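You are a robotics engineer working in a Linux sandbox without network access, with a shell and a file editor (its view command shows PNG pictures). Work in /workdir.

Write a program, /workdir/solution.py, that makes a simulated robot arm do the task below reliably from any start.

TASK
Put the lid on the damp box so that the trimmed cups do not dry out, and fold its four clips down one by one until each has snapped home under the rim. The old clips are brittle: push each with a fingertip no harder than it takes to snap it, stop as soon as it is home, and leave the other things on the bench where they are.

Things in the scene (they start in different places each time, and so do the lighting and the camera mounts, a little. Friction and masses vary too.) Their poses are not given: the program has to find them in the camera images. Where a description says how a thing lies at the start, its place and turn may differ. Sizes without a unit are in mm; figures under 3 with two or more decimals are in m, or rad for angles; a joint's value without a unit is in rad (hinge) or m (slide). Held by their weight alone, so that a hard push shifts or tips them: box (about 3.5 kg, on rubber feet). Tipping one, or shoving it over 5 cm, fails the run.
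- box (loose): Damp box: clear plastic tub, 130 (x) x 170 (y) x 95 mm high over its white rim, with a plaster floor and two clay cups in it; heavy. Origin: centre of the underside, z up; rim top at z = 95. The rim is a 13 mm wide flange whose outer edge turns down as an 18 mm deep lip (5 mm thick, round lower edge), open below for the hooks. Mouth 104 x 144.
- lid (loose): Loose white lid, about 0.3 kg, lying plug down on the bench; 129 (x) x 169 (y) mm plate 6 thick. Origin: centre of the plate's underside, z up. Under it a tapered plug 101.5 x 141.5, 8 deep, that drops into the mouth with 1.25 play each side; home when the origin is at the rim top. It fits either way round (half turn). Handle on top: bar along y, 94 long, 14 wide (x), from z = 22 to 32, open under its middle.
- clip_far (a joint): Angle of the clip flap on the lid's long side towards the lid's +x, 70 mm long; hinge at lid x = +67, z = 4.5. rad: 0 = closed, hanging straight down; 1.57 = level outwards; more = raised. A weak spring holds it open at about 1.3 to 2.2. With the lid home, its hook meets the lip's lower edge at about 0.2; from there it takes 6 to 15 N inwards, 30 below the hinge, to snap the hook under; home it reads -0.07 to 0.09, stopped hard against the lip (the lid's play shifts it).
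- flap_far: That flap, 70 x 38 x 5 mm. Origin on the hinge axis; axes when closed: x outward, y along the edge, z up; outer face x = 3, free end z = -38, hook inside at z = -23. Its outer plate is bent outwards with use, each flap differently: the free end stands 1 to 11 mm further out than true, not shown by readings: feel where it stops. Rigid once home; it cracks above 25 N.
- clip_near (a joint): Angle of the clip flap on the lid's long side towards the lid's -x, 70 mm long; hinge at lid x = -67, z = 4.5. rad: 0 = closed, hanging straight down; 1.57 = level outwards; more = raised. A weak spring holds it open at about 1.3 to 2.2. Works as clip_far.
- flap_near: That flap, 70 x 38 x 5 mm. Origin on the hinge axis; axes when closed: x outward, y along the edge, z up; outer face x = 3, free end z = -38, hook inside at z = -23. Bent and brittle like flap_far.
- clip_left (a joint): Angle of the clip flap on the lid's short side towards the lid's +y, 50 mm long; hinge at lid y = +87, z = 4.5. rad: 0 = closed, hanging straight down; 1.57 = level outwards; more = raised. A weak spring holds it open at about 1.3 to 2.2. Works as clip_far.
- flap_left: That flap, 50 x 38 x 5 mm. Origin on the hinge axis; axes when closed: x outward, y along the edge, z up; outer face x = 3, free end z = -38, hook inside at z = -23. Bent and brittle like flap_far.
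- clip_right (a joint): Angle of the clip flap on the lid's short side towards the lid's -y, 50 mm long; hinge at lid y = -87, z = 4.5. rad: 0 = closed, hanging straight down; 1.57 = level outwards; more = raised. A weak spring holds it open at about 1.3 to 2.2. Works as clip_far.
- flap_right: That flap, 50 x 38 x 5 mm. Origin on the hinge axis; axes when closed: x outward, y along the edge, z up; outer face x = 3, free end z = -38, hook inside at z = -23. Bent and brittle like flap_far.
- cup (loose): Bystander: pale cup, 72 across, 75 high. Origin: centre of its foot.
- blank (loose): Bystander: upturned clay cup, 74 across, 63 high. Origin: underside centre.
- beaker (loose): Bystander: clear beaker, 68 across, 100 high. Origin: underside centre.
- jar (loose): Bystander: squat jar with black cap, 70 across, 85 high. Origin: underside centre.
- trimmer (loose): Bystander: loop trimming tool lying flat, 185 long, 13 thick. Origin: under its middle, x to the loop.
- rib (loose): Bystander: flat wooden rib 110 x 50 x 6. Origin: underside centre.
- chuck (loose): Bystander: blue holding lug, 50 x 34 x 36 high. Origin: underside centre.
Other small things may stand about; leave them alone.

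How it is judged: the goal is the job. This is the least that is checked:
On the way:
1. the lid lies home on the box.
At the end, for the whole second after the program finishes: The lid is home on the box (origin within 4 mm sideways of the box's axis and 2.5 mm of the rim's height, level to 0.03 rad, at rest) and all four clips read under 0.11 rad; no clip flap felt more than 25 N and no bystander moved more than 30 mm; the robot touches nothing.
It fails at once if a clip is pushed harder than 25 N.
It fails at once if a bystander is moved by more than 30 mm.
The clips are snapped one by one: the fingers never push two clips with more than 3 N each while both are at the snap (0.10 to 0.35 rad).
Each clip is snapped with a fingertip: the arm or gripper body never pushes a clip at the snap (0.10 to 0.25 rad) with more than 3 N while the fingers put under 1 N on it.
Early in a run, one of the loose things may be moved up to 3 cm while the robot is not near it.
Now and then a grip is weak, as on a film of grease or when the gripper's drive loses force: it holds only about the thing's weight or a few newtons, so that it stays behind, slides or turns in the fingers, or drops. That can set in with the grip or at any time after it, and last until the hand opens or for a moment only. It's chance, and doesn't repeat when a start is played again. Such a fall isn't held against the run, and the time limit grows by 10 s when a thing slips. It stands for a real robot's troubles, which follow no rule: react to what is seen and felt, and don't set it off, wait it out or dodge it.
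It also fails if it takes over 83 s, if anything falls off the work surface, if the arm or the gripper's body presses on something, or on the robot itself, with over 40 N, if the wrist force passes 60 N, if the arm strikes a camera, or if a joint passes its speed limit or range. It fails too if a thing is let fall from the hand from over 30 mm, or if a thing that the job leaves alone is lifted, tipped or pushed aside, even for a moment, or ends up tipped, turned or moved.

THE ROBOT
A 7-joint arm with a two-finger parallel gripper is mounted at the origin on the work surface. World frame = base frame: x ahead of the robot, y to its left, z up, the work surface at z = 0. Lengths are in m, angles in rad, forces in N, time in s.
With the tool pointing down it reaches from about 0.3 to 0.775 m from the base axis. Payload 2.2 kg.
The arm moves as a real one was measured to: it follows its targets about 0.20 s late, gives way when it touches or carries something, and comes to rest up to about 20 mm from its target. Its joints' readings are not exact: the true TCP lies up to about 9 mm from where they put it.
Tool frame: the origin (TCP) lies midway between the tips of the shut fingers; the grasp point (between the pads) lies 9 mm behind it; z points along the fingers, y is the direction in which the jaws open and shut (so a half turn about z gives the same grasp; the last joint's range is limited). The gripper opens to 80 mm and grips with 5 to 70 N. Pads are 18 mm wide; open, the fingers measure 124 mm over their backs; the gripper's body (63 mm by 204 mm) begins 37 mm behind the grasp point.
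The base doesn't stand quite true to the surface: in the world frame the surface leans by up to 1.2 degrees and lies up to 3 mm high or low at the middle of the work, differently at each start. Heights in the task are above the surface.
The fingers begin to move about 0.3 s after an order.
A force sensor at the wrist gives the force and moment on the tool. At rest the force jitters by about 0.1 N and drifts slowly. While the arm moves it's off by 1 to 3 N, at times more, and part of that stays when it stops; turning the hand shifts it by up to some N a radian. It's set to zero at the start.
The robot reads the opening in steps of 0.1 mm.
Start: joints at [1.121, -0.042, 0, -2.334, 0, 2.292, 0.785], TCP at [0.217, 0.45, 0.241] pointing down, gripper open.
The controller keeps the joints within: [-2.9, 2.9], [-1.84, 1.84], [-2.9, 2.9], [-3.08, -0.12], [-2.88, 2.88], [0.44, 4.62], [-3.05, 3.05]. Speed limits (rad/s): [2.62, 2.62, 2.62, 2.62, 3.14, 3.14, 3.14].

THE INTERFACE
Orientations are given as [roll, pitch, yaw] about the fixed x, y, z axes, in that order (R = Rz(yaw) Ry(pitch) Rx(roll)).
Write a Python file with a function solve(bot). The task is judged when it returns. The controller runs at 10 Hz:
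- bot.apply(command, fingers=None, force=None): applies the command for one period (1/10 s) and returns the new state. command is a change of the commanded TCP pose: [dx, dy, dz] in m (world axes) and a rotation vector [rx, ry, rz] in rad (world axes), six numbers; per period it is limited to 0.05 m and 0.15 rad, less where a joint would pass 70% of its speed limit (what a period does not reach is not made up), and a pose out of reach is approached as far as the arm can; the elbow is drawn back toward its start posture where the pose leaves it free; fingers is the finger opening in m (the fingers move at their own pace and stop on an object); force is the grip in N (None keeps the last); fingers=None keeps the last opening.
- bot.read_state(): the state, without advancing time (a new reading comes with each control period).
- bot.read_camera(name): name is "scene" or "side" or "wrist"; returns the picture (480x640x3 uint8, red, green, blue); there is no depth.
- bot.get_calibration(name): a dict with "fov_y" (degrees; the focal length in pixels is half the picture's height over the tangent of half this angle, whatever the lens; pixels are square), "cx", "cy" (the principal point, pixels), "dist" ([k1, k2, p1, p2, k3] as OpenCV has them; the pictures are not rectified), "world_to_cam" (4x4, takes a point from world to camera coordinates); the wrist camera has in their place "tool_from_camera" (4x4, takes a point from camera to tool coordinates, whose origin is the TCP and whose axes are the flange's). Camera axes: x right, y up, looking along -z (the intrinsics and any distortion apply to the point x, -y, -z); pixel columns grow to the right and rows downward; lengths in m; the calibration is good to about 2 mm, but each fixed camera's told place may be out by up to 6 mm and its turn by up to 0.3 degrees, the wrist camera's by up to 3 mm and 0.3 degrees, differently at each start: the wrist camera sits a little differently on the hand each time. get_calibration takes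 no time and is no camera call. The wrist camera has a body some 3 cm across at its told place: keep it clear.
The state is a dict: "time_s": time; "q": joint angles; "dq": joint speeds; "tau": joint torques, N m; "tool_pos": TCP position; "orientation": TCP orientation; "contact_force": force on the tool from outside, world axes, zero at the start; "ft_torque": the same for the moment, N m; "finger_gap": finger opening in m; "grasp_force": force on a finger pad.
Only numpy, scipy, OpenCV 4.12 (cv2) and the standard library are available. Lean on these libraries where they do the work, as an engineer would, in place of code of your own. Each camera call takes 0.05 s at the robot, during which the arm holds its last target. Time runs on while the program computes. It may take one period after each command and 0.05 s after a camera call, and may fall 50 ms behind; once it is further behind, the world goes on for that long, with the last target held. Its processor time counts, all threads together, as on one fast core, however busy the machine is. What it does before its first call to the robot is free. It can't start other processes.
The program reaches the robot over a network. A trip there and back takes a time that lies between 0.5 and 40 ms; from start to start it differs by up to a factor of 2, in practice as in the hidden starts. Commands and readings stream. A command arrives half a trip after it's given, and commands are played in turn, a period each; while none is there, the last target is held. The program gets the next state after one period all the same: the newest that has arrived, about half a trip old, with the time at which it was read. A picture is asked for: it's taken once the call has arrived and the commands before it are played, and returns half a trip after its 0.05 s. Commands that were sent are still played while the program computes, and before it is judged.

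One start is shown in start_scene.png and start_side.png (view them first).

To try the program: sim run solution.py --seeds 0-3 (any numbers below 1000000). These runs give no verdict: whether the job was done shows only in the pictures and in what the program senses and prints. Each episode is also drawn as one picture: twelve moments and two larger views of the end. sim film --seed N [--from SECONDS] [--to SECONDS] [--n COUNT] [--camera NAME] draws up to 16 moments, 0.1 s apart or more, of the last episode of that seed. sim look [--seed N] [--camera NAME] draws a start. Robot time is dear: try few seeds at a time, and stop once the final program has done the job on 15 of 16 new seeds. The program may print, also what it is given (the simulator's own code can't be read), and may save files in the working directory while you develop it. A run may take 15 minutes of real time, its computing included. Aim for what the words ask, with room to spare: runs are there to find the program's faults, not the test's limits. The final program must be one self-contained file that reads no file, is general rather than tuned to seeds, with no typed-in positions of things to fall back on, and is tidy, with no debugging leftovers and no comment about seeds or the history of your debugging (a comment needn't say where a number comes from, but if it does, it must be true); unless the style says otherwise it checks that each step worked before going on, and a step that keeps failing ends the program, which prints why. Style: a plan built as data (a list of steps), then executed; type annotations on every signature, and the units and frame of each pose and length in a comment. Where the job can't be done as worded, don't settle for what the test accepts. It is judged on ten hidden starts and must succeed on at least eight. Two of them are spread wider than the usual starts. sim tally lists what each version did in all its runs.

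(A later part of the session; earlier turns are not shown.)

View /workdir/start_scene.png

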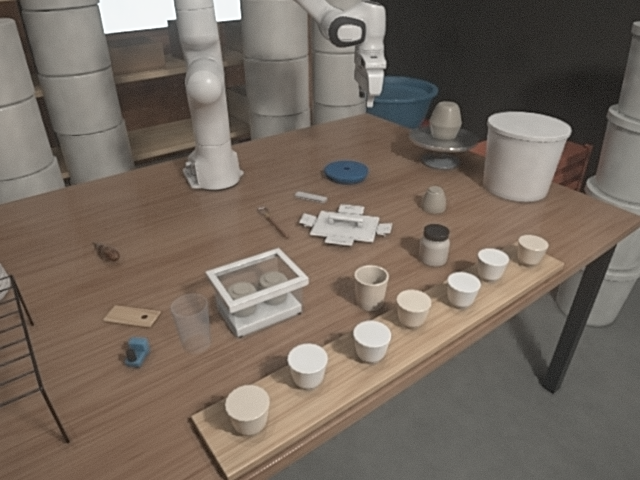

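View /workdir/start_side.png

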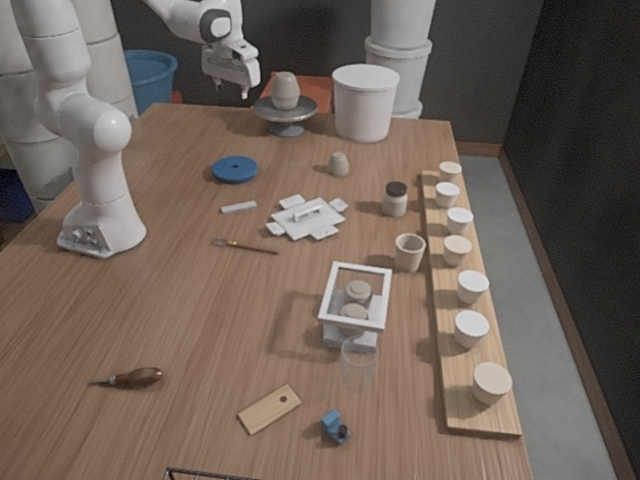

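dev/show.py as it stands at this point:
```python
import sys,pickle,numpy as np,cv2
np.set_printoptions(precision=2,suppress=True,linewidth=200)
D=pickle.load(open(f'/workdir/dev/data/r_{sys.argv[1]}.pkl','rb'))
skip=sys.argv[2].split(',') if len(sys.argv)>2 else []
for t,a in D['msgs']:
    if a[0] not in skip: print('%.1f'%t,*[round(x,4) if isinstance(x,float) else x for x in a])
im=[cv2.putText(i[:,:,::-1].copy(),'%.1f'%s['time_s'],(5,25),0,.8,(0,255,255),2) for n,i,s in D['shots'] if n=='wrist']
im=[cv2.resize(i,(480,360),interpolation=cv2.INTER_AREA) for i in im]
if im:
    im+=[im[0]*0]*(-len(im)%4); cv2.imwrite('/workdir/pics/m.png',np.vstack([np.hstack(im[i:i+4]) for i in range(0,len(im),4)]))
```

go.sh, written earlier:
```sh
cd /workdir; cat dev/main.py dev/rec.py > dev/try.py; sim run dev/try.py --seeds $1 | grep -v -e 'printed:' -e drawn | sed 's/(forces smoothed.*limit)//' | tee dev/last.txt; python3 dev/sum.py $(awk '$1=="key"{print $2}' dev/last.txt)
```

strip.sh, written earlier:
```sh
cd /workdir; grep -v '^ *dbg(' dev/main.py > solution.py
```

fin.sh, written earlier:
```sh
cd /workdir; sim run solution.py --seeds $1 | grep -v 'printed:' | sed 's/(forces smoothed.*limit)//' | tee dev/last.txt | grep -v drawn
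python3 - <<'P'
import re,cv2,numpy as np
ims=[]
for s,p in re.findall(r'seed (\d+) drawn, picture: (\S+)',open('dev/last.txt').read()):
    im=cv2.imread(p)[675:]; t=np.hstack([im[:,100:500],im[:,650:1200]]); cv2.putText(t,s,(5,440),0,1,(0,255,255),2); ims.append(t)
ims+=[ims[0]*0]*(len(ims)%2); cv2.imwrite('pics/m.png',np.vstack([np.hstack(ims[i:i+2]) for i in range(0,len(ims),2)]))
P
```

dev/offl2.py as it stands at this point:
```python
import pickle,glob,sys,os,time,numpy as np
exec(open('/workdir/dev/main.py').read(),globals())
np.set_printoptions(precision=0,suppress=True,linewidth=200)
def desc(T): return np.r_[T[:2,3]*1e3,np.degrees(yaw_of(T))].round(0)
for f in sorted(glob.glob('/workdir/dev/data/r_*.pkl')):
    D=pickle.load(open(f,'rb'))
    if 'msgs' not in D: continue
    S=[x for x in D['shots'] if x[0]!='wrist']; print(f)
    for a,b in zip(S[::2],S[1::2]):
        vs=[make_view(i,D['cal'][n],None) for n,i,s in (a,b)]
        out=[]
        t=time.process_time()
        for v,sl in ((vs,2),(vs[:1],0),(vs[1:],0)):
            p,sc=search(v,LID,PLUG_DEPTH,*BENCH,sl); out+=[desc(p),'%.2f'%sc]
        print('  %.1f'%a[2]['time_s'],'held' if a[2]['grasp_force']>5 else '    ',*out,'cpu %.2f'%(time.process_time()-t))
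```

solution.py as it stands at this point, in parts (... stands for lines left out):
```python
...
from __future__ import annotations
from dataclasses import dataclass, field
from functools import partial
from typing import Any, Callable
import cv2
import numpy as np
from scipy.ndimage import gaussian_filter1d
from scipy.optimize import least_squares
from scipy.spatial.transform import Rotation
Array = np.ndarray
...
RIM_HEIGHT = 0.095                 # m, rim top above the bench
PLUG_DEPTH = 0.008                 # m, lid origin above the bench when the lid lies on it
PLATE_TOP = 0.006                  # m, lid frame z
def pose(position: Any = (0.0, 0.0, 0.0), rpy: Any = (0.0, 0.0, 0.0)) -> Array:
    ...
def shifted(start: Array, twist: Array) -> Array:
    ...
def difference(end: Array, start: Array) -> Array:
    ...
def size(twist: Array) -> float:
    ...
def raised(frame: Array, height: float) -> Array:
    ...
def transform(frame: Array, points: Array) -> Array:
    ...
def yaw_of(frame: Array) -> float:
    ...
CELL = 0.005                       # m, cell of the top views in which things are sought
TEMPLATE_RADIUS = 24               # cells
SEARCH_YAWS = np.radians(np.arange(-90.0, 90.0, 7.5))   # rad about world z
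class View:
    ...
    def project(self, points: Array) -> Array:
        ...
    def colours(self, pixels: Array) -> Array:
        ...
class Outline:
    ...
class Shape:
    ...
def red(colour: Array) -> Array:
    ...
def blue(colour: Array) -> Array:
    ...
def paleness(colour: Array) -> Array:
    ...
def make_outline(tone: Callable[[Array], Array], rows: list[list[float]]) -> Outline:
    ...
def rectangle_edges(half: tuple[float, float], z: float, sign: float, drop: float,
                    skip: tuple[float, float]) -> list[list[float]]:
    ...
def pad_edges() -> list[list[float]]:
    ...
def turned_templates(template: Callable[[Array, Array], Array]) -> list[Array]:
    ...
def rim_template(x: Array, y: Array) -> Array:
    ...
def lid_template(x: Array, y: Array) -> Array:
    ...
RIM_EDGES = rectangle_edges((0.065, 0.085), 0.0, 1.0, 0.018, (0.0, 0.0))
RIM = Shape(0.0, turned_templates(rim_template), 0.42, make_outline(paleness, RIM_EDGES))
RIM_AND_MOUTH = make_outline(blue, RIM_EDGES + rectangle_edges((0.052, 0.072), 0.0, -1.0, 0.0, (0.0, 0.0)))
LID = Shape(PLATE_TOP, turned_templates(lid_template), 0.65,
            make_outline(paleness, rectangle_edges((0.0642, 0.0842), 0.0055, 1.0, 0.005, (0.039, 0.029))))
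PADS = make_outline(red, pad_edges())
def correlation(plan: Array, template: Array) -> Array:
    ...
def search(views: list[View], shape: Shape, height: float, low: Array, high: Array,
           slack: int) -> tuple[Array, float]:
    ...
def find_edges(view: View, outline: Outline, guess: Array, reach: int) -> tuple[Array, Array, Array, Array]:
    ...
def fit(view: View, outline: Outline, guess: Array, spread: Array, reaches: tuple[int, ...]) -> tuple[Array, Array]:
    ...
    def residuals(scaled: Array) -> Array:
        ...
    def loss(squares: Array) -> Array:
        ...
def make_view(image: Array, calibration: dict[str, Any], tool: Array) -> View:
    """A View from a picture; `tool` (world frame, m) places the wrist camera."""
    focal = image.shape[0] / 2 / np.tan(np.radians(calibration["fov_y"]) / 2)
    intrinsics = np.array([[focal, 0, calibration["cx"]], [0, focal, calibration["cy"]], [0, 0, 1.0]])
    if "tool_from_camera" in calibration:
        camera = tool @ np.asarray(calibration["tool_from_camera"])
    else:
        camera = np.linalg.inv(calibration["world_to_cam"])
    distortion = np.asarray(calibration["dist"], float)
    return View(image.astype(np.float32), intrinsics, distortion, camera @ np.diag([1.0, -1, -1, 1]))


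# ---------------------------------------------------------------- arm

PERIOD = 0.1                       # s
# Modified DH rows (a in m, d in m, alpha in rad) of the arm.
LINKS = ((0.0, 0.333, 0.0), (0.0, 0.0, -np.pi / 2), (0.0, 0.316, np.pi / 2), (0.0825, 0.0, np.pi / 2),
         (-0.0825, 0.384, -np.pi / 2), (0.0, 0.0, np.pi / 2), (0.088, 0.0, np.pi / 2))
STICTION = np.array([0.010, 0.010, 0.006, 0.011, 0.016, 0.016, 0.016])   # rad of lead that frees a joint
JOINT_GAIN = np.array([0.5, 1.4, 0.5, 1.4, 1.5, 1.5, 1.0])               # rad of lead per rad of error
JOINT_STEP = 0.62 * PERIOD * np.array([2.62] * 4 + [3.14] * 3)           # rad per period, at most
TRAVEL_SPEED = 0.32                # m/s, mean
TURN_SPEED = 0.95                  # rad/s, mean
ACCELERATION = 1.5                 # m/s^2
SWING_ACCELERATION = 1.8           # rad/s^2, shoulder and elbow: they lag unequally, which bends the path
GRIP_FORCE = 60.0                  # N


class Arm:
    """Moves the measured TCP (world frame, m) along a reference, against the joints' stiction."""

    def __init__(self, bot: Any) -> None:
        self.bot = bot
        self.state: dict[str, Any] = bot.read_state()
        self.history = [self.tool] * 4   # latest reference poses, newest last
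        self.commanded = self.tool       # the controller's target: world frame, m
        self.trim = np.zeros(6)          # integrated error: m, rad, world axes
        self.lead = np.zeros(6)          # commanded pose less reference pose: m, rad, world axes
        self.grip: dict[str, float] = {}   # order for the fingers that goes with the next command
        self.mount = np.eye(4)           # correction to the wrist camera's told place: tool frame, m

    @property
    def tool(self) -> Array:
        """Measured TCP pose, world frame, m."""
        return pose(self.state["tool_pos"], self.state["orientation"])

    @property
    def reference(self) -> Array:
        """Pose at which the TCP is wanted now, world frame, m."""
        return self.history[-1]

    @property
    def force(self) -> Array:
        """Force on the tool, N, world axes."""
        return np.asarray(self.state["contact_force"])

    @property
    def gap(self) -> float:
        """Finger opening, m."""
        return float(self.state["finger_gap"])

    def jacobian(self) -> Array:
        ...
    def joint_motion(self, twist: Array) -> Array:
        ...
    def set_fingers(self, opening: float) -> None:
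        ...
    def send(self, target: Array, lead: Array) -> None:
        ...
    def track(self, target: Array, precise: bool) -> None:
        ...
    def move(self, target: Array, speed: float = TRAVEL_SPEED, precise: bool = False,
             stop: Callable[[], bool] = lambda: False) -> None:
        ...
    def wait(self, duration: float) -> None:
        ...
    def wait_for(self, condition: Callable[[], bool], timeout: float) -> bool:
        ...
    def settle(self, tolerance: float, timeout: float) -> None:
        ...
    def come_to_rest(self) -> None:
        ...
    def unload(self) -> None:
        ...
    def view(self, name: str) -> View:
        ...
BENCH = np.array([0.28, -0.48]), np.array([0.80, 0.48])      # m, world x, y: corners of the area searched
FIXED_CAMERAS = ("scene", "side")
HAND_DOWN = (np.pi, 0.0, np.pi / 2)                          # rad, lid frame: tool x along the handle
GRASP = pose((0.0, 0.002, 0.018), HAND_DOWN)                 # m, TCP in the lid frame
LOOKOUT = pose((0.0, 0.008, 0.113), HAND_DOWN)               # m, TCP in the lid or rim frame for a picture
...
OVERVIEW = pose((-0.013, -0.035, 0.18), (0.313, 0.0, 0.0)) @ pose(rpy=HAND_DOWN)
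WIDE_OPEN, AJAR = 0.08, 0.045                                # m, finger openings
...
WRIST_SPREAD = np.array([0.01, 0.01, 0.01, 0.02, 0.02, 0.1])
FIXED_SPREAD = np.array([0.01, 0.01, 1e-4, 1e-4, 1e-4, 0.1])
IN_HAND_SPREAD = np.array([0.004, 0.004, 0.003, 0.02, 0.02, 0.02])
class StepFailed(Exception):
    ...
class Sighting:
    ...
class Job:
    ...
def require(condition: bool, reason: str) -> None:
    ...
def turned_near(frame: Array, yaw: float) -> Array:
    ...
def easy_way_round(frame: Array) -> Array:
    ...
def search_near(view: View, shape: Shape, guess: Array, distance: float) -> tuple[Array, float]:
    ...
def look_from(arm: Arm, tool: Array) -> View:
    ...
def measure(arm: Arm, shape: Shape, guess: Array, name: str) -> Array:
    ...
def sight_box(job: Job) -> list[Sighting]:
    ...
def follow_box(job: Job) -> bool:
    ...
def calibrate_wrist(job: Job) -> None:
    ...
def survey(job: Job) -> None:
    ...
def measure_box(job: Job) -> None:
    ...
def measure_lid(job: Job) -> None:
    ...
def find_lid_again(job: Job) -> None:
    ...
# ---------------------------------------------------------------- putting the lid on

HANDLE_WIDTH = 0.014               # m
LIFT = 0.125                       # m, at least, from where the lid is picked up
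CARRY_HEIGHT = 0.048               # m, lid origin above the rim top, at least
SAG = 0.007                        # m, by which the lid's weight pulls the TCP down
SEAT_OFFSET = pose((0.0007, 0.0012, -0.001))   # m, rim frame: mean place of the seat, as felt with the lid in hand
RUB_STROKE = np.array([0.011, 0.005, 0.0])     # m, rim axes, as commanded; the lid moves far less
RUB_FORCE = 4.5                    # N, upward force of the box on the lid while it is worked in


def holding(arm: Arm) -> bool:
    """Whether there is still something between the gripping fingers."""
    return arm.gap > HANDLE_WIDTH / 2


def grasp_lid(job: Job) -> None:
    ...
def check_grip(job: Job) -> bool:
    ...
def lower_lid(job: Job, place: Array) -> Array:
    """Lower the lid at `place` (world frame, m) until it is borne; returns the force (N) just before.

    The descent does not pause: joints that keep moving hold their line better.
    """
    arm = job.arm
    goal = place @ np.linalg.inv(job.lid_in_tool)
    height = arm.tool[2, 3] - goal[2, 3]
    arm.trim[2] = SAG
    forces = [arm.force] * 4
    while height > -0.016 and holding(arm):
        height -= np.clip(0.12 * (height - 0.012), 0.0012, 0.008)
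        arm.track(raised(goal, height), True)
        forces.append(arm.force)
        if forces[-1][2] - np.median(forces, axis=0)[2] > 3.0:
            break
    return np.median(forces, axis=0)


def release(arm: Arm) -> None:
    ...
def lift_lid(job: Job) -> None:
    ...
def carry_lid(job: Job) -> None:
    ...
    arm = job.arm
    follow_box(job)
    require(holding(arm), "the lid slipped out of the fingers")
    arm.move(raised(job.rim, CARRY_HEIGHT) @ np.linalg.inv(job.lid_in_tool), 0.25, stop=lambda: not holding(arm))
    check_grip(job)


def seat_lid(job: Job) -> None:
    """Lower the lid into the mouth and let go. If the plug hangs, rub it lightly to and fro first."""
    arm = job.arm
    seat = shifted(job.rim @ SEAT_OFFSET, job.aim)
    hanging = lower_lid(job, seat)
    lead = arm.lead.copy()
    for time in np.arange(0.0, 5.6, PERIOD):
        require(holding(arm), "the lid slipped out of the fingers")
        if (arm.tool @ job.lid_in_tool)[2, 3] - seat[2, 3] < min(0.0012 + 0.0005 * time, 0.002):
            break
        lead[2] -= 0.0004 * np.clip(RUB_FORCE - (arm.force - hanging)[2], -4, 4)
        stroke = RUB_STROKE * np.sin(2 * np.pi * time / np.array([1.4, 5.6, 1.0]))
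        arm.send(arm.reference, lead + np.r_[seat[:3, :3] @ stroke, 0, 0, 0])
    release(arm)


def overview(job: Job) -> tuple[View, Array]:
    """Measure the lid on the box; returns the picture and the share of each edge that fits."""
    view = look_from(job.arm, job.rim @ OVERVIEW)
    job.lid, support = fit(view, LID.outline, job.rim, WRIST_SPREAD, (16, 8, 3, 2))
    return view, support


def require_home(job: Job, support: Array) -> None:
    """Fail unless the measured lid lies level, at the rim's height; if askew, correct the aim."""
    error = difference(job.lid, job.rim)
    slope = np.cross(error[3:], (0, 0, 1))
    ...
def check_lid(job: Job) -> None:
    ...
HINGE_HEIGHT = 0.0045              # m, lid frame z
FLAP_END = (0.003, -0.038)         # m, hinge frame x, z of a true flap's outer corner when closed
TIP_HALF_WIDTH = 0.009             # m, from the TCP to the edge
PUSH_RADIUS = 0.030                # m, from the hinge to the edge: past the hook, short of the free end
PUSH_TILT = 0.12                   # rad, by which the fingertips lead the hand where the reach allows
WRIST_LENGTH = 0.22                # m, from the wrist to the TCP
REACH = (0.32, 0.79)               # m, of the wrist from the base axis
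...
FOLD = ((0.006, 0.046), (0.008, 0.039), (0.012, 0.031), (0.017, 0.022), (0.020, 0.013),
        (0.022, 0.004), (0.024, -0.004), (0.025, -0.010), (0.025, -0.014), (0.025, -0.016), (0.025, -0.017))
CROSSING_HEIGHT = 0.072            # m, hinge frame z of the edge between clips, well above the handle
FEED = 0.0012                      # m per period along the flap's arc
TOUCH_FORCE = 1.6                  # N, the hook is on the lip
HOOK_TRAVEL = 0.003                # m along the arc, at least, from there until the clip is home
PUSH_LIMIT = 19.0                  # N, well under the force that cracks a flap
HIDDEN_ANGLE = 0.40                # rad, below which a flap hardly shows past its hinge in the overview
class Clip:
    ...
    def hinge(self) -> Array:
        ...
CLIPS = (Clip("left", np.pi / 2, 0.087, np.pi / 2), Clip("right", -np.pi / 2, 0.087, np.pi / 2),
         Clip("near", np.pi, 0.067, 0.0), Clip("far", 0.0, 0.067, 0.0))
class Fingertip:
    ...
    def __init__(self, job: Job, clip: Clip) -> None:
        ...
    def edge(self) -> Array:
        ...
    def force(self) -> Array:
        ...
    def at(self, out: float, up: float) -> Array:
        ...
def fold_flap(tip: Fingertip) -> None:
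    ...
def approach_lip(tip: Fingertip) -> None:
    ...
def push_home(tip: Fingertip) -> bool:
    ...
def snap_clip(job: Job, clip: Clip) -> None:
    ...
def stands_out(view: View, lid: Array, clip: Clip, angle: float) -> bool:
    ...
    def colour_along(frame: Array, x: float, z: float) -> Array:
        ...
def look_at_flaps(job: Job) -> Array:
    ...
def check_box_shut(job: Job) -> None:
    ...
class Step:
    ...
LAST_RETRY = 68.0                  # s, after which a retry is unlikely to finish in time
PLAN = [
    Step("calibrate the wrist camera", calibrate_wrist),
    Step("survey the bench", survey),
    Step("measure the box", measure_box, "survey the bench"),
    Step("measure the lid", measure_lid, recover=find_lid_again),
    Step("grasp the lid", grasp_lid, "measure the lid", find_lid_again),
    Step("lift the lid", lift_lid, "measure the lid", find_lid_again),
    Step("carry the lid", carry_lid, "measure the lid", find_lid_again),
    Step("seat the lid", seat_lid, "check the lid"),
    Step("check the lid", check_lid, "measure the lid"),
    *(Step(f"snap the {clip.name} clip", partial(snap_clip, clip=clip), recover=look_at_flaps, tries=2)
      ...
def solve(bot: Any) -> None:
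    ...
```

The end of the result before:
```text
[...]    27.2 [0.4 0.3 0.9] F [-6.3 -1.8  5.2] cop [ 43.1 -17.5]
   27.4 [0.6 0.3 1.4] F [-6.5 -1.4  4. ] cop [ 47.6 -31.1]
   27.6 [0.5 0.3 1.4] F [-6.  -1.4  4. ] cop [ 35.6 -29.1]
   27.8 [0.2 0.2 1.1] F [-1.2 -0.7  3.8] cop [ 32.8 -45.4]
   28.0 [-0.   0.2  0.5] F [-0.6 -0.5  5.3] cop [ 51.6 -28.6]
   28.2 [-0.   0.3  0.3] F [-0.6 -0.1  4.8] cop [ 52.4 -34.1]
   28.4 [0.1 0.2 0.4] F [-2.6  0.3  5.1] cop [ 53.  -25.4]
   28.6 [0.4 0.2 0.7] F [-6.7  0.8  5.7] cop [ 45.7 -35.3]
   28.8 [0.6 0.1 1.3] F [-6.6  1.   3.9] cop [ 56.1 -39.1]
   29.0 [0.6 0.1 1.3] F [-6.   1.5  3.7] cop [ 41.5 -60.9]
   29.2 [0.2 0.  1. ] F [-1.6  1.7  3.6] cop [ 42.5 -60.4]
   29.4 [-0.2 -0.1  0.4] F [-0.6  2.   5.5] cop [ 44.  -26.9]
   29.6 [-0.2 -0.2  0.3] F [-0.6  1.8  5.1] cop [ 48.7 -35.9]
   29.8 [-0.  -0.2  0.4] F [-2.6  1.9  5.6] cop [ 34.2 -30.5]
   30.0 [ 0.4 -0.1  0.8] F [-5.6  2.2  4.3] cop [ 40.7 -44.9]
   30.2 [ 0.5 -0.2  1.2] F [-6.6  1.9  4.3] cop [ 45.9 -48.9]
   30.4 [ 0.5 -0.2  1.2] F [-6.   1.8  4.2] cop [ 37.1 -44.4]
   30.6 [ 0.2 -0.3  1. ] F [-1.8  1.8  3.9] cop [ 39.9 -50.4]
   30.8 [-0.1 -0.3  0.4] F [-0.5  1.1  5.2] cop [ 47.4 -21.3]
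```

```bash
cd /workdir && python3 - <<'E'
s=open('dev/main.py').read()
def rep(a,b):
    global s
    assert s.count(a)==1,(a,s.count(a)); s=s.replace(a,b)
rep('''    @property
    def gap(self)''','''    @property
    def wrench(self) -> Array:
        """Force (N) and moment about the sensor (N m) on the tool, world axes."""
        return np.r_[self.force, self.state["ft_torque"]]

    @property
    def gap(self)''')
rep('''RUB_STROKE = np.array([0.011, 0.005, 0.0])     # m, rim axes, as commanded; the lid moves far less
RUB_FORCE = 4.5                    # N, upward force of the box on the lid while it is worked in
''','''PLUG_HALF = np.array([0.051, 0.071])           # m, lid frame x, y
SENSOR_HEIGHT = 0.228              # m, from the underside of the lid in hand up to the force sensor
SLIDE_FORCE = 7.0                  # N, sideways, at most, while a plug that hangs is slid into the mouth
BEARING_FORCE = 3.5                # N, of the box up on the lid meanwhile
''')
rep("returns the force (N) just before.","returns the wrench just before.")
rep('''    forces = [arm.force] * 4
''','''    wrenches = [arm.wrench] * 4
''')
rep("        forces.append(arm.force)\n","        wrenches.append(arm.wrench)\n")
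rep("if forces[-1][2] - np.median(forces, axis=0)[2] > 3.0:","if arm.force[2] - np.median(wrenches, axis=0)[2] > 3.0:")
rep("    return np.median(forces, axis=0)\n","    return np.median(wrenches, axis=0)\n")
a=s.index('def seat_lid'); b=s.index('def overview')
s=s[:a]+'''def seat_lid(job: Job) -> None:
    """Lower the lid into the mouth and let go. If the plug hangs, slide it away from the side that bears."""
    arm = job.arm
    seat = shifted(job.rim @ SEAT_OFFSET, job.aim)
    unloaded = lower_lid(job, seat)
    axes, lead = seat[:3, :3], arm.lead.copy()
    for time in np.arange(0.0, 4.5, PERIOD):
        require(holding(arm), "the lid slipped out of the fingers")
        if (arm.tool @ job.lid_in_tool)[2, 3] - seat[2, 3] < min(0.0012 + 0.0003 * time, 0.002):
            break
        force, moment = (arm.wrench - unloaded).reshape(2, 3) @ axes   # N, N m; rim axes
        moment += np.cross((0, 0, SENSOR_HEIGHT), force)               # about the lid's origin
        side = np.array([-moment[1], moment[0]]) / max(force[2], 2.0) / PLUG_HALF
        dbg('rub', difference(np.linalg.inv(job.rim) @ arm.tool @ job.lid_in_tool, np.eye(4))*1e3, force, side)
        wanted = np.r_[SLIDE_FORCE * side / max(1.0, np.linalg.norm(side)), BEARING_FORCE]
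        lead[:3] += 0.0004 * axes @ np.clip(force - wanted, -5, 5)
        arm.send(arm.reference, lead.copy())
    dbg('rub', difference(np.linalg.inv(job.rim) @ arm.tool @ job.lid_in_tool, np.eye(4))*1e3, 'end')
    release(arm)


'''+s[b:]
open('dev/main.py','w').write(s)
E
cat > dev/aim.sh <<'E'
cd /workdir; cat dev/main.py dev/rec.py > dev/try.py; echo "PLAN[9:]=[]; PLAN[8]=Step('check the lid',check_lid,tries=1); SEAT_OFFSET=SEAT_OFFSET@pose(($2,$3,0))" >> dev/try.py; sim run dev/try.py --seeds $1 > dev/last.txt; grep -e peaks -e could dev/last.txt; k=$(awk '$1=="key"{print $2}' dev/last.txt); python3 dev/show.py $k x | grep -e rub -e 'on rim' | cut -c1-150
E
bash dev/aim.sh 100 0 0; bash dev/aim.sh 101 -0.003 0.003;  bash dev/aim.sh 103 0 -0.004
```

```text
  peaks (forces smoothed over 0.04 s; joint_speed as a share of its limit): {'wrist_N': 4.34, 'joint_speed': 0.63}
17.0 rub [0.66 1.37 4.04 0.08 2.59 0.87] [-1.22 -1.39  4.42] [0.7  0.01]
17.1 rub [ 0.87  1.54  4.1   0.76  1.34 -0.04] [-1.48 -1.12  3.66] [0.83 0.21]
17.2 rub [ 0.77  1.59  3.92  1.11  0.56 -0.39] [-1.18 -1.34  4.71] [0.67 0.07]
17.3 rub [ 0.62  1.62  3.64  1.73 -0.53 -0.6 ] [-1.57 -1.97  6.05] [0.92 0.17]
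17.4 rub [ 0.5   1.68  3.48  2.59 -1.94 -0.72] [-0.47 -1.69  6.07] [0.73 0.11]
17.5 rub [ 0.49  1.67  3.44  4.03 -4.01 -0.78] [ 0.7  -0.78  4.84] [0.83 0.06]
17.6 rub [ 0.42  1.72  3.36  5.73 -6.27 -0.75] [1.67 0.01 3.71] [ 0.95 -0.14]
17.7 rub [-0.2   1.68  3.28  6.55 -7.4  -0.61] [ 1.79 -0.23  4.06] [0.54 0.1 ]
17.8 rub [-2.74  1.07  1.72  4.69 -5.83  0.34] [4.72 0.18 1.91] [-1.16 -0.52]
17.9 rub [-2.7   0.94  1.45  5.79 -7.66  0.24] [3.78 0.49 1.59] [-1.21 -0.12]
18.0 rub [-2.66  0.92  1.44  5.83 -7.89  0.22] [3.34 0.54 1.37] [-0.93 -0.1 ]
18.1 rub [-2.65  0.9   1.45  5.75 -7.99  0.23] [2.79 0.71 1.04] [-0.72 -0.11]
18.2 rub [-2.61  0.86  1.45  5.67 -8.09  0.2 ] [2.4  0.82 0.54] [-0.93 -0.24]
18.3 rub [-2.57  0.79  1.43  5.55 -8.11  0.11] [1.65 0.5  0.34] [-0.77  0.04]
18.4 rub [-2.53  0.57  1.15  5.1  -7.78 -0.21] [1.64 0.31 0.62] [-1.06  0.13]
18.5 rub [-2.5   0.03  0.35  4.03 -6.83 -0.96] end
21.1 lid on rim [-1.69 -1.45 -0.29  1.52  6.43 -2.81] [0.95 1.   1.   1.  ]
  peaks (forces smoothed over 0.04 s; joint_speed as a share of its limit): {'wrist_N': 5.98, 'joint_speed': 0.46}
18.2 rub [-1.46  3.92  4.78  1.32 -1.    1.84] [-1.52  0.63  4.08] [-0.5   0.17]
18.3 rub [-1.45  3.9   4.77  1.4  -1.06  1.82] [-1.27  0.5   5.02] [-0.44  0.18]
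18.4 rub [-1.49  3.91  4.71  1.47 -0.94  1.93] [-1.35  0.32  5.71] [-0.27  0.21]
18.5 rub [-1.48  3.92  4.68  1.41 -0.9   1.98] [-1.19  0.35  6.01] [-0.39  0.18]
18.6 rub [-1.5   3.91  4.66  1.38 -0.85  2.02] [-1.15  0.37  6.51] [-0.42  0.23]
18.7 rub [-1.44  3.89  4.69  1.39 -0.97  2.09] [-1.83  0.69  6.08] [-0.26  0.19]
18.8 rub [-1.42  3.85  4.69  1.4  -1.01  2.11] [-2.22  1.14  5.93] [-0.27  0.08]
18.9 rub [-1.38  3.82  4.72  1.4  -1.11  2.15] [-2.49  1.09  5.6 ] [-0.24  0.23]
19.0 rub [-1.38  3.86  4.7   1.48 -1.08  2.18] [-2.26  1.13  5.21] [-0.54  0.19]
19.1 rub [-1.36  3.84  4.76  1.45 -1.17  2.16] [-2.35  1.21  4.91] [-0.43  0.21]
19.2 rub [-1.36  3.84  4.75  1.48 -1.17  2.21] [-2.19  1.03  4.62] [-0.36  0.19]
19.3 rub [-1.3   3.8   4.8   1.38 -1.27  2.24] [-1.35  0.55  2.9 ] [-0.7   0.35]
19.4 rub [-1.24  3.75  4.86  1.32 -1.39  2.22] [-1.14  0.47  2.22] [-0.54  0.31]
19.5 rub [-1.11  3.65  4.97  1.21 -1.68  2.3 ] [-0.54 -0.1   1.21] [-0.82  0.78]
19.6 rub [-0.89  3.35  5.22  1.09 -2.39  2.16] [-0.17  0.01 -0.18] [0.19 0.02]
19.7 rub [-0.36  2.76  5.4   0.82 -3.41  1.91] [-0.27  0.41 -0.14] [ 0.21 -0.51]
19.8 rub [ 0.34  1.8   5.07  0.49 -4.14  1.37] [ 0.15 -0.24 -0.03] [-0.4   0.42]
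19.9 rub [ 0.12  1.44  3.8   1.11 -2.77  1.12] [ 0.24 -0.3   0.07] [-0.6   0.35]
20.0 rub [-0.3   1.81  2.16  2.33 -0.54  1.66] [ 0.14 -0.11 -0.11] [-0.61  0.37]
20.1 rub [0.12 1.74 0.76 2.85 0.46 2.13] [-0.3   0.16 -0.31] [ 0.39 -0.09]
20.2 rub [ 1.41  1.06 -0.4   2.69  0.18  2.42] end
22.5 lid on rim [-1.94 -2.98 -1.65 -6.01  6.91 -4.88] [1. 1. 1. 1.]
  peaks (forces smoothed over 0.04 s; joint_speed as a share of its limit): {'wrist_N': 5.36, 'joint_speed': 0.44}
18.0 rub [ 0.76 -2.21  6.47 -0.42 -0.28  0.09] [-1.81  1.73  3.79] [ 0.04 -1.03]
18.1 rub [ 0.88 -2.12  6.21 -0.31 -0.57  0.22] [-2.11  2.15  4.95] [-0.16 -0.95]
18.2 rub [ 0.94 -2.03  6.13 -0.14 -0.78  0.34] [-2.36  1.31  4.92] [-0.05 -0.89]
18.3 rub [ 0.96 -1.96  6.06 -0.15 -1.19  0.37] [-2.5   0.52  4.41] [ 0.16 -1.02]
18.4 rub [ 0.96 -1.84  5.91 -0.38 -2.01  0.54] [-1.9  -0.29  4.54] [-0.33 -1.01]
18.5 rub [ 0.95 -1.72  5.69 -0.86 -3.24  0.74] [-1.86 -1.06  5.06] [-0.18 -0.92]
18.6 rub [ 0.97 -1.57  5.48 -1.4  -4.57  0.95] [-2.08 -2.27  4.94] [-0.18 -0.78]
18.7 rub [ 1.01 -1.48  5.36 -1.72 -5.41  1.12] [-1.8  -2.52  4.86] [-0.45 -0.98]
18.8 rub [ 1.19 -1.06  5.28 -1.8  -5.97  1.99] [-1.9  -2.94  5.14] [-0.41 -0.91]
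18.9 rub [ 1.44 -0.24  5.18 -1.49 -6.01  3.56] [-2.15 -2.13  4.61] [-0.21 -0.92]
19.0 rub [ 1.7   2.48  4.56  0.05 -4.86  8.16] [-0.45 -1.65  2.3 ] [ 0.4  -0.63]
19.1 rub [ 2.45  4.33  4.47  0.47 -5.62  8.74] [-1.99 -3.64  2.82] [ 0.82 -0.35]
19.2 rub [ 2.38  4.28  4.39  0.17 -6.24  7.84] [-1.22 -2.89  4.08] [ 0.41 -0.24]
19.3 rub [ 2.39  4.27  4.36 -0.66 -7.95  7.76] [-0.28 -3.13  3.88] [ 0.25 -0.2 ]
19.4 rub [ 2.32  4.24  4.24 -1.6  -9.94  7.57] [ 0.55 -2.67  3.32] [ 0.41 -0.38]
19.5 rub [  2.27   4.2    4.16  -2.35 -11.46   7.51] [ 1.23 -2.7   2.99] [ 0.24 -0.06]
19.6 rub [  2.2    4.19   4.07  -2.79 -12.48   7.42] [ 1.28 -2.74  2.83] [ 0.73 -0.03]
19.7 rub [  2.16   4.19   4.    -3.1  -13.32   7.32] [ 1.79 -2.3   2.85] [ 0.14 -0.12]
19.8 rub [  2.02   4.17   3.89  -3.2  -13.83   7.07] [ 2.21 -1.89  2.45] [ 0.35 -0.04]
19.9 rub [  1.95   4.15   3.84  -3.45 -14.65   6.92] [ 2.21 -1.85  3.07] [0.34 0.17]
20.0 rub [  1.92   4.14   3.79  -3.39 -14.86   6.81] [ 2.25 -1.27  3.06] [ 0.17 -0.14]
20.1 rub [  1.87   4.1    3.75  -3.26 -14.9    6.61] [ 2.14 -0.75  3.08] [ 0.57 -0.19]
20.2 rub [  1.86   4.1    3.75  -3.16 -14.95   6.58] [ 1.94 -0.9   2.86] [ 0.82 -0.09]
20.3 rub [  1.84   4.08   3.73  -3.06 -15.02   6.43] [ 2.08 -0.96  3.19] [ 0.59 -0.05]
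20.4 rub [  1.72   4.07   3.63  -3.25 -15.64   6.27] [ 2.48 -0.62  3.33] [ 0.6  -0.15]
20.5 rub [  1.51   4.05   3.53  -3.66 -16.71   6.01] [ 2.65 -0.79  3.42] [0.68 0.02]
20.6 rub [  1.13   4.06   3.47  -3.87 -17.35   5.66] [ 2.61 -0.79  3.17] [ 0.8  -0.01]
20.7 rub [ -0.42   4.06   2.73  -2.98 -15.54   4.23] [ 1.81 -1.64  0.87] [-1.9   0.16]
20.8 rub [ -1.32   4.02   2.11  -2.92 -15.72   3.29] [ 3.81 -0.84  2.35] [-1.11  0.25]
20.9 rub [ -1.3    4.04   2.11  -2.9  -15.77   3.31] [ 3.71 -0.89  2.43] [-1.31  0.14]
21.0 rub [ -1.31   4.05   2.1   -2.85 -15.81   3.3 ] [ 3.47 -0.92  2.17] [-1.33  0.26]
21.1 rub [ -1.31   4.04   2.09  -2.81 -15.87   3.26] [ 3.29 -0.9   2.27] [-1.35  0.18]
21.2 rub [ -1.3    4.02   2.1   -2.73 -15.94   3.1 ] [ 3.25 -0.73  2.39] [-1.54  0.01]
21.3 rub [ -1.25   4.02   2.13  -2.7  -16.06   3.15] [ 2.61 -0.76  1.87] [-1.4   0.17]
21.4 rub [ -1.2    4.03   2.14  -2.67 -16.14   3.18] [ 2.01 -0.91  1.26] [-1.37  0.36]
21.5 rub [ -1.18   3.98   1.87  -2.45 -15.78   3.11] [ 1.18 -0.83  1.25] [-0.8   0.55]
21.6 rub [ -1.1    3.93   0.83  -1.74 -14.28   3.08] end
23.9 lid on rim [-4.55 -1.25 -1.15 -7.88  3.69 -1.69] [0.95 1.   1.   1.  ]
```

```bash
cd /workdir && bash dev/strip.sh && grep -c dbg solution.py; awk 'length>118' solution.py; bash dev/fin.sh 200-203
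```

View /workdir/pics/m.png

```text
0
seed 200: ran (58.72 s, 1.43 s of it while the program computed)
  peaks : {'wrist_N': 8.81, 'joint_speed': 0.57}
    Done after 57.4 s: the lid is home and all four clips snapped.
seed 201: ran (54.78 s, 1.26 s of it while the program computed)
  peaks : {'wrist_N': 6.98, 'joint_speed': 0.59}
    Done after 53.5 s: the lid is home and all four clips snapped.
seed 202: ran (59.33 s, 1.68 s of it while the program computed)
  peaks : {'wrist_N': 8.3, 'joint_speed': 0.53}
    The box has been moved.
    Done after 58.0 s: the lid is home and all four clips snapped.
seed 203: ran (58.34 s, 1.22 s of it while the program computed)
  peaks : {'wrist_N': 13.69, 'joint_speed': 0.55}
    Done after 57.0 s: the lid is home and all four clips snapped.
4 run
```

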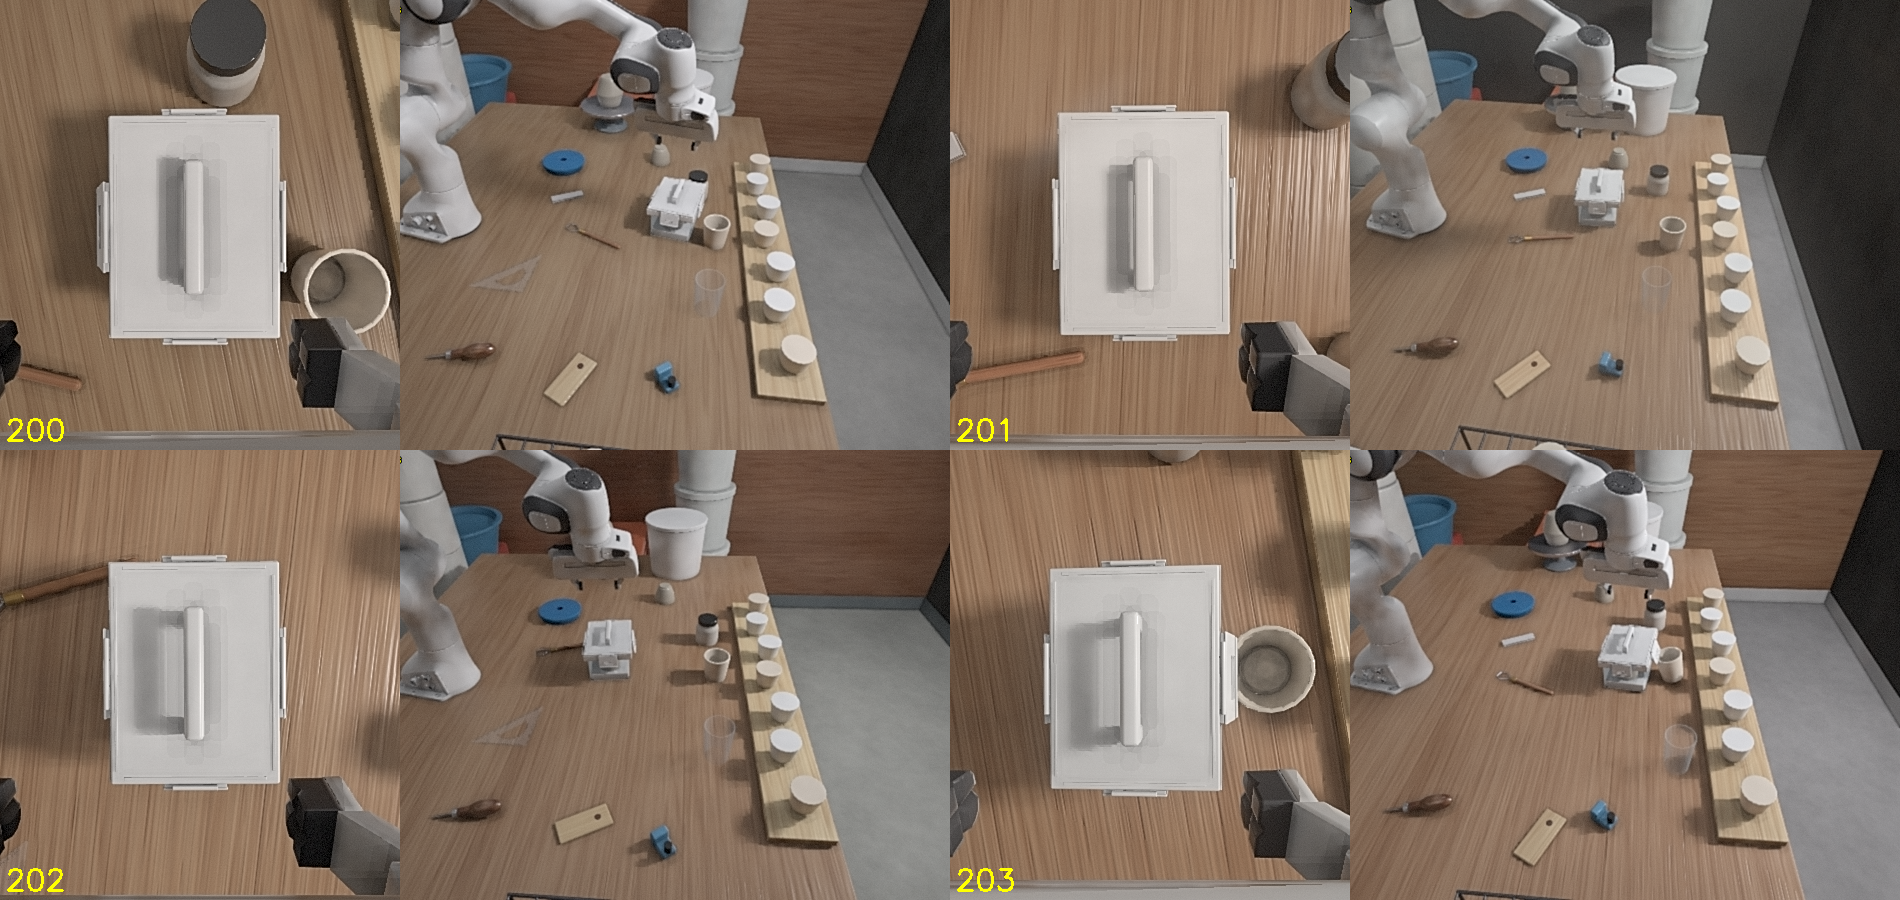

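```bash
cd /workdir && sim tally | tail -3; bash dev/go.sh 203; k=$(awk '$1=="key"{print $2}' dev/last.txt); python3 dev/show.py $k sight,seat | awk '$1>44' | cut -c1-130; python3 - <<E
import pickle,cv2,numpy as np
D=pickle.load(open('dev/data/r_$k.pkl','rb')); W=[i[:,:,::-1] for n,i,s in D['shots'] if n=='wrist']
cv2.imwrite('pics/m.png',np.hstack([W[1],W[-2],W[-1]]))
E
```

View /workdir/pics/m.png

```text
version 19, dev/try.py: 1 runs, on seeds 101; peak wrist force 6 N, highest fall 0 mm, largest shift of a thing to be left alone 0 mm
version 20, dev/try.py: 1 runs, on seeds 103; peak wrist force 5 N, highest fall 0 mm, largest shift of a thing to be left alone 0 mm
version 21, solution.py as it stands: 4 runs, on seeds 200-203; peak wrist force 14 N, highest fall 0 mm, largest shift of a thing to be left alone 20 mm
seed 203: ran (60.24 s, 1.13 s of it while the program computed)
  peaks : {'wrist_N': 13.38, 'joint_speed': 0.55}
    58.4 s: could not check the shut box: the lid lies askew on the box.
    58.9 s: could not check the shut box: the lid lies askew on the box.
    Giving up.
    key 325929 t 58.85
1 run
== 325929 rim [array([647.4,  36.4, 102. ,  -1.1,  -0.8,  -8.9])]
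  rub n 19 first [1.1 1.2 4.8] last [-1.6  2.8 -1. ]
  10.2 in hand [  -0.3    0.2   16.7 -180.     0.2   90.1] [-1.4  2.5 -0.8  4.4  0.1  6.8] [0.6 0.4 1.  0. ] [-0.3  0.1 -3.9] 0.0135 59.99874293804169
  19.6 lid on rim [ -1.7  -0.2  -1.7 -11.8  -3.5  -2.5] [1. 1. 1. 1.]
  left  foldx 24 touch [ 13.1  -1.4 -27.4] stop [  5.8  -1.6 -29.7] travel 7.5 peak 7.1 end 7.5 minFz 1.8 n 18 jump 3.4
  right foldx 24 touch [ 11.5  -1.2 -28.4] stop [  5.2  -1.  -31.3] travel 6.5 peak 4.7 end 6.3 minFz -0.2 n 16 jump 2.8
  near  foldx 27 touch [ 15.8  -0.1 -24.6] stop [  9.2  -0.2 -28. ] travel 7.6 peak 7.4 end 12.2 minFz 1.9 n 13 jump 3.5
  [left 0.40 0.66]  [right 0.40 0.67]  [near 0.40 0.70]  [far 0.40 0.86]  58.3 lid on rim [ -6.6   0.5   0.8 -14.5 -49.3  -1.4] [1. 1. 1. 1.]
  [left 0.40 0.67]  [right 0.40 0.66]  [near 0.40 0.69]  [far 0.40 0.85]  58.9 lid on rim [ -6.6   0.5   0.8 -18.8 -37.1  -2.1] [1.  1.  0.9 1. ]
  far   foldx 22 touch [ 25.5   1.3 -22.3] stop [  6.6   1.8 -29.9] travel 19.0 peak 13.3 end 12.4 minFz 2.6 n 38 jump 5.5
45.0 clip far
47.8 settle 5 [-3.05 -1.08 -2.98  5.    5.96  1.86]
47.9 fold [ 8.77  1.32 48.79] [-0.16  0.05  0.04]
48.0 fold [ 8.18  0.98 46.39] [ 0.46 -0.04  0.97]
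48.1 fold [ 8.04  0.45 39.51] [-0.03 -0.07 -0.11]
48.2 fold [ 9.94 -0.07 31.97] [-0.13  0.29  0.46]
48.3 fold [12.69 -0.63 23.8 ] [ 0.2   0.   -0.41]
48.4 fold [16.09 -0.74 14.85] [ 0.34  0.06 -0.19]
48.5 fold [19.15 -0.4   5.7 ] [ 0.43  0.31 -0.17]
48.6 fold [20.78 -0.06 -2.82] [-0.31  0.33  0.48]
48.7 fold [21.44  0.2  -9.87] [0.22 0.12 0.02]
48.8 fold [ 21.92   0.43 -14.58] [-0.18  0.21 -0.03]
49.2 settle 3 [-1.31 -0.44 -2.35  1.2   1.75  2.4 ]
49.3 near [ 26.21   0.44 -14.85] [-0.11 -0.09  0.15]
49.4 near [ 26.02   0.44 -15.45] [-0.1  -0.05 -0.04]
49.5 near [ 26.02   0.54 -15.7 ] [-0.23 -0.07  0.05]
49.6 near [ 26.79   0.89 -15.48] [0.09 0.09 0.15]
49.7 near [ 27.53   1.2  -15.24] [-0.14 -0.23 -0.21]
49.8 near [ 27.88   1.33 -15.52] [ 0.09 -0.04 -0.21]
49.9 near [ 27.56   1.36 -16.79] [ 0.06 -0.2  -0.23]
50.0 near [ 26.84   1.33 -18.69] [ 0.02  0.24 -0.07]
50.1 near [ 26.     1.28 -20.84] [-0.2   0.29  0.49]
50.2 near [ 25.5    1.33 -22.34] [ 0.11 -0.37  3.13]
50.2 push [ 25.5    1.33 -22.34] [ 0.11 -0.37  3.13] F 3.2 T 2.4 s 25.54 False
50.3 push [ 25.4    1.35 -22.29] [ 0.67 -0.06  2.56] F 2.6 T 2.4 s 25.52 False
50.4 push [ 25.25   1.34 -22.31] [ 0.98 -0.07  2.67] F 2.8 T 2.6 s 25.41 False
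50.5 push [ 25.09   1.36 -22.38] [2.   0.23 2.62] F 3.3 T 3.3 s 25.28 False
50.6 push [ 24.97   1.34 -22.4 ] [2.34 0.09 2.77] F 3.6 T 3.6 s 25.19 False
50.7 push [ 24.84   1.37 -22.48] [2.63 0.23 2.98] F 4.0 T 4.0 s 25.05 False
50.8 push [ 24.72   1.36 -22.53] [2.95 0.15 3.37] F 4.5 T 4.5 s 24.95 False
50.9 push [ 24.62   1.39 -22.59] [3.51 0.4  3.49] F 5.0 T 4.9 s 24.86 False
51.0 push [ 24.5    1.42 -22.67] [3.95 0.3  3.74] F 5.4 T 5.4 s 24.73 False
51.1 push [ 24.41   1.4  -22.74] [4.36 0.47 4.37] F 6.2 T 6.2 s 24.63 False
51.2 push [ 24.32   1.44 -22.8 ] [4.53 0.52 4.32] F 6.3 T 6.3 s 24.53 False
51.3 push [ 24.25   1.41 -22.86] [5.06 0.11 4.77] F 7.0 T 6.9 s 24.44 False
51.4 push [ 24.15   1.43 -22.91] [5.61 0.37 4.72] F 7.3 T 7.3 s 24.35 False
51.5 push [ 24.08   1.43 -22.97] [6.1  0.51 5.13] F 8.0 T 7.9 s 24.27 False
51.6 push [ 23.99   1.47 -23.02] [6.24 0.53 5.41] F 8.3 T 8.2 s 24.18 False
51.7 push [ 23.92   1.46 -23.06] [6.52 0.36 5.62] F 8.6 T 8.6 s 24.11 False
51.8 push [ 23.85   1.47 -23.14] [6.94 0.44 6.05] F 9.2 T 9.2 s 24.01 False
51.9 push [ 23.77   1.46 -23.22] [7.48 0.59 6.36] F 9.8 T 9.8 s 23.91 False
52.0 push [ 23.7    1.48 -23.26] [7.81 0.5  6.56] F 10.2 T 10.2 s 23.84 False
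52.1 push [ 23.62   1.53 -23.31] [8.28 0.72 6.93] F 10.8 T 10.7 s 23.76 False
52.2 push [ 23.56   1.48 -23.38] [8.4  0.62 7.51] F 11.3 T 11.2 s 23.68 False
52.3 push [ 23.48   1.51 -23.44] [8.62 0.53 7.79] F 11.6 T 11.6 s 23.59 False
52.4 push [ 23.42   1.57 -23.45] [8.95 0.58 8.14] F 12.1 T 12.1 s 23.54 False
52.5 push [ 23.35   1.56 -23.51] [9.17 0.56 8.27] F 12.4 T 12.3 s 23.46 False
52.6 push [ 23.24   1.6  -23.57] [9.71 0.91 8.61] F 13.0 T 13.0 s 23.35 False
52.7 push [ 22.94   1.6  -23.65] [9.38 0.48 9.11] F 13.1 T 13.1 s 23.10 False
52.8 push [ 22.35   1.58 -23.76] [9.26 0.67 9.44] F 13.2 T 13.2 s 22.65 False
52.9 push [ 21.51   1.61 -23.91] [8.74 0.37 9.76] F 13.1 T 13.0 s 21.98 False
53.0 push [ 20.41   1.61 -24.11] [ 8.35  0.47 10.32] F 13.3 T 13.0 s 21.07 False
53.1 push [ 18.95   1.66 -24.38] [ 7.26  0.31 11.05] F 13.2 T 12.5 s 19.83 False
53.2 push [ 17.05   1.65 -24.77] [ 6.58  0.01 11.3 ] F 13.1 T 11.8 s 18.09 True
53.3 push [ 14.6    1.71 -25.3 ] [ 4.92  0.04 11.58] F 12.6 T 10.1 s 15.70 True
53.4 push [ 12.5    1.71 -25.77] [ 6.27  0.2  11.16] F 12.8 T 10.5 s 13.55 True
53.5 push [ 11.75   1.73 -25.86] [ 6.62  0.32 11.08] F 12.9 T 10.6 s 12.79 True
53.6 push [ 10.89   1.75 -26.02] [ 6.97  0.33 11.09] F 13.1 T 10.7 s 11.89 True
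53.7 push [  9.36   1.75 -26.46] [ 5.76  0.   10.85] F 12.3 T 9.1 s 10.20 True
53.8 push [  6.24   1.73 -28.62] [8.18 0.13 7.69] F 11.2 T 9.6 s 6.44 True
53.9 push [  6.6   1.8 -29.9] [7.95 0.34 9.45] F 12.4 T 9.8 s 6.52 True
58.3 flaps left 0.4 [194.44 191.47 188.91] [149.65 119.65  96.  ]
58.3 flaps right 0.4 [186.   183.69 181.  ] [142.67 113.96  92.47]
58.3 flaps near 0.4 [135.61 133.61 131.61] [97.51 79.51 66.29]
58.3 flaps far 0.4 [195.46 192.92 190.31] [102.13  94.92  85.98]
58.3 lid on rim [ -6.63   0.51   0.85 -14.46 -49.29  -1.36] [1. 1. 1. 1.]
58.9 flaps left 0.4 [193.94 191.93 188.93] [150.98 121.03  98.38]
58.9 flaps right 0.4 [186.53 184.46 181.46] [141.77 112.66  90.66]
58.9 flaps near 0.4 [135.06 133.81 131.06] [95.91 78.4  64.4 ]
58.9 flaps far 0.4 [195.27 192.67 190.42] [95.12 88.03 79.12]
58.9 lid on rim [ -6.59   0.53   0.78 -18.85 -37.07  -2.07] [1.   1.   0.88 1.  ]
```

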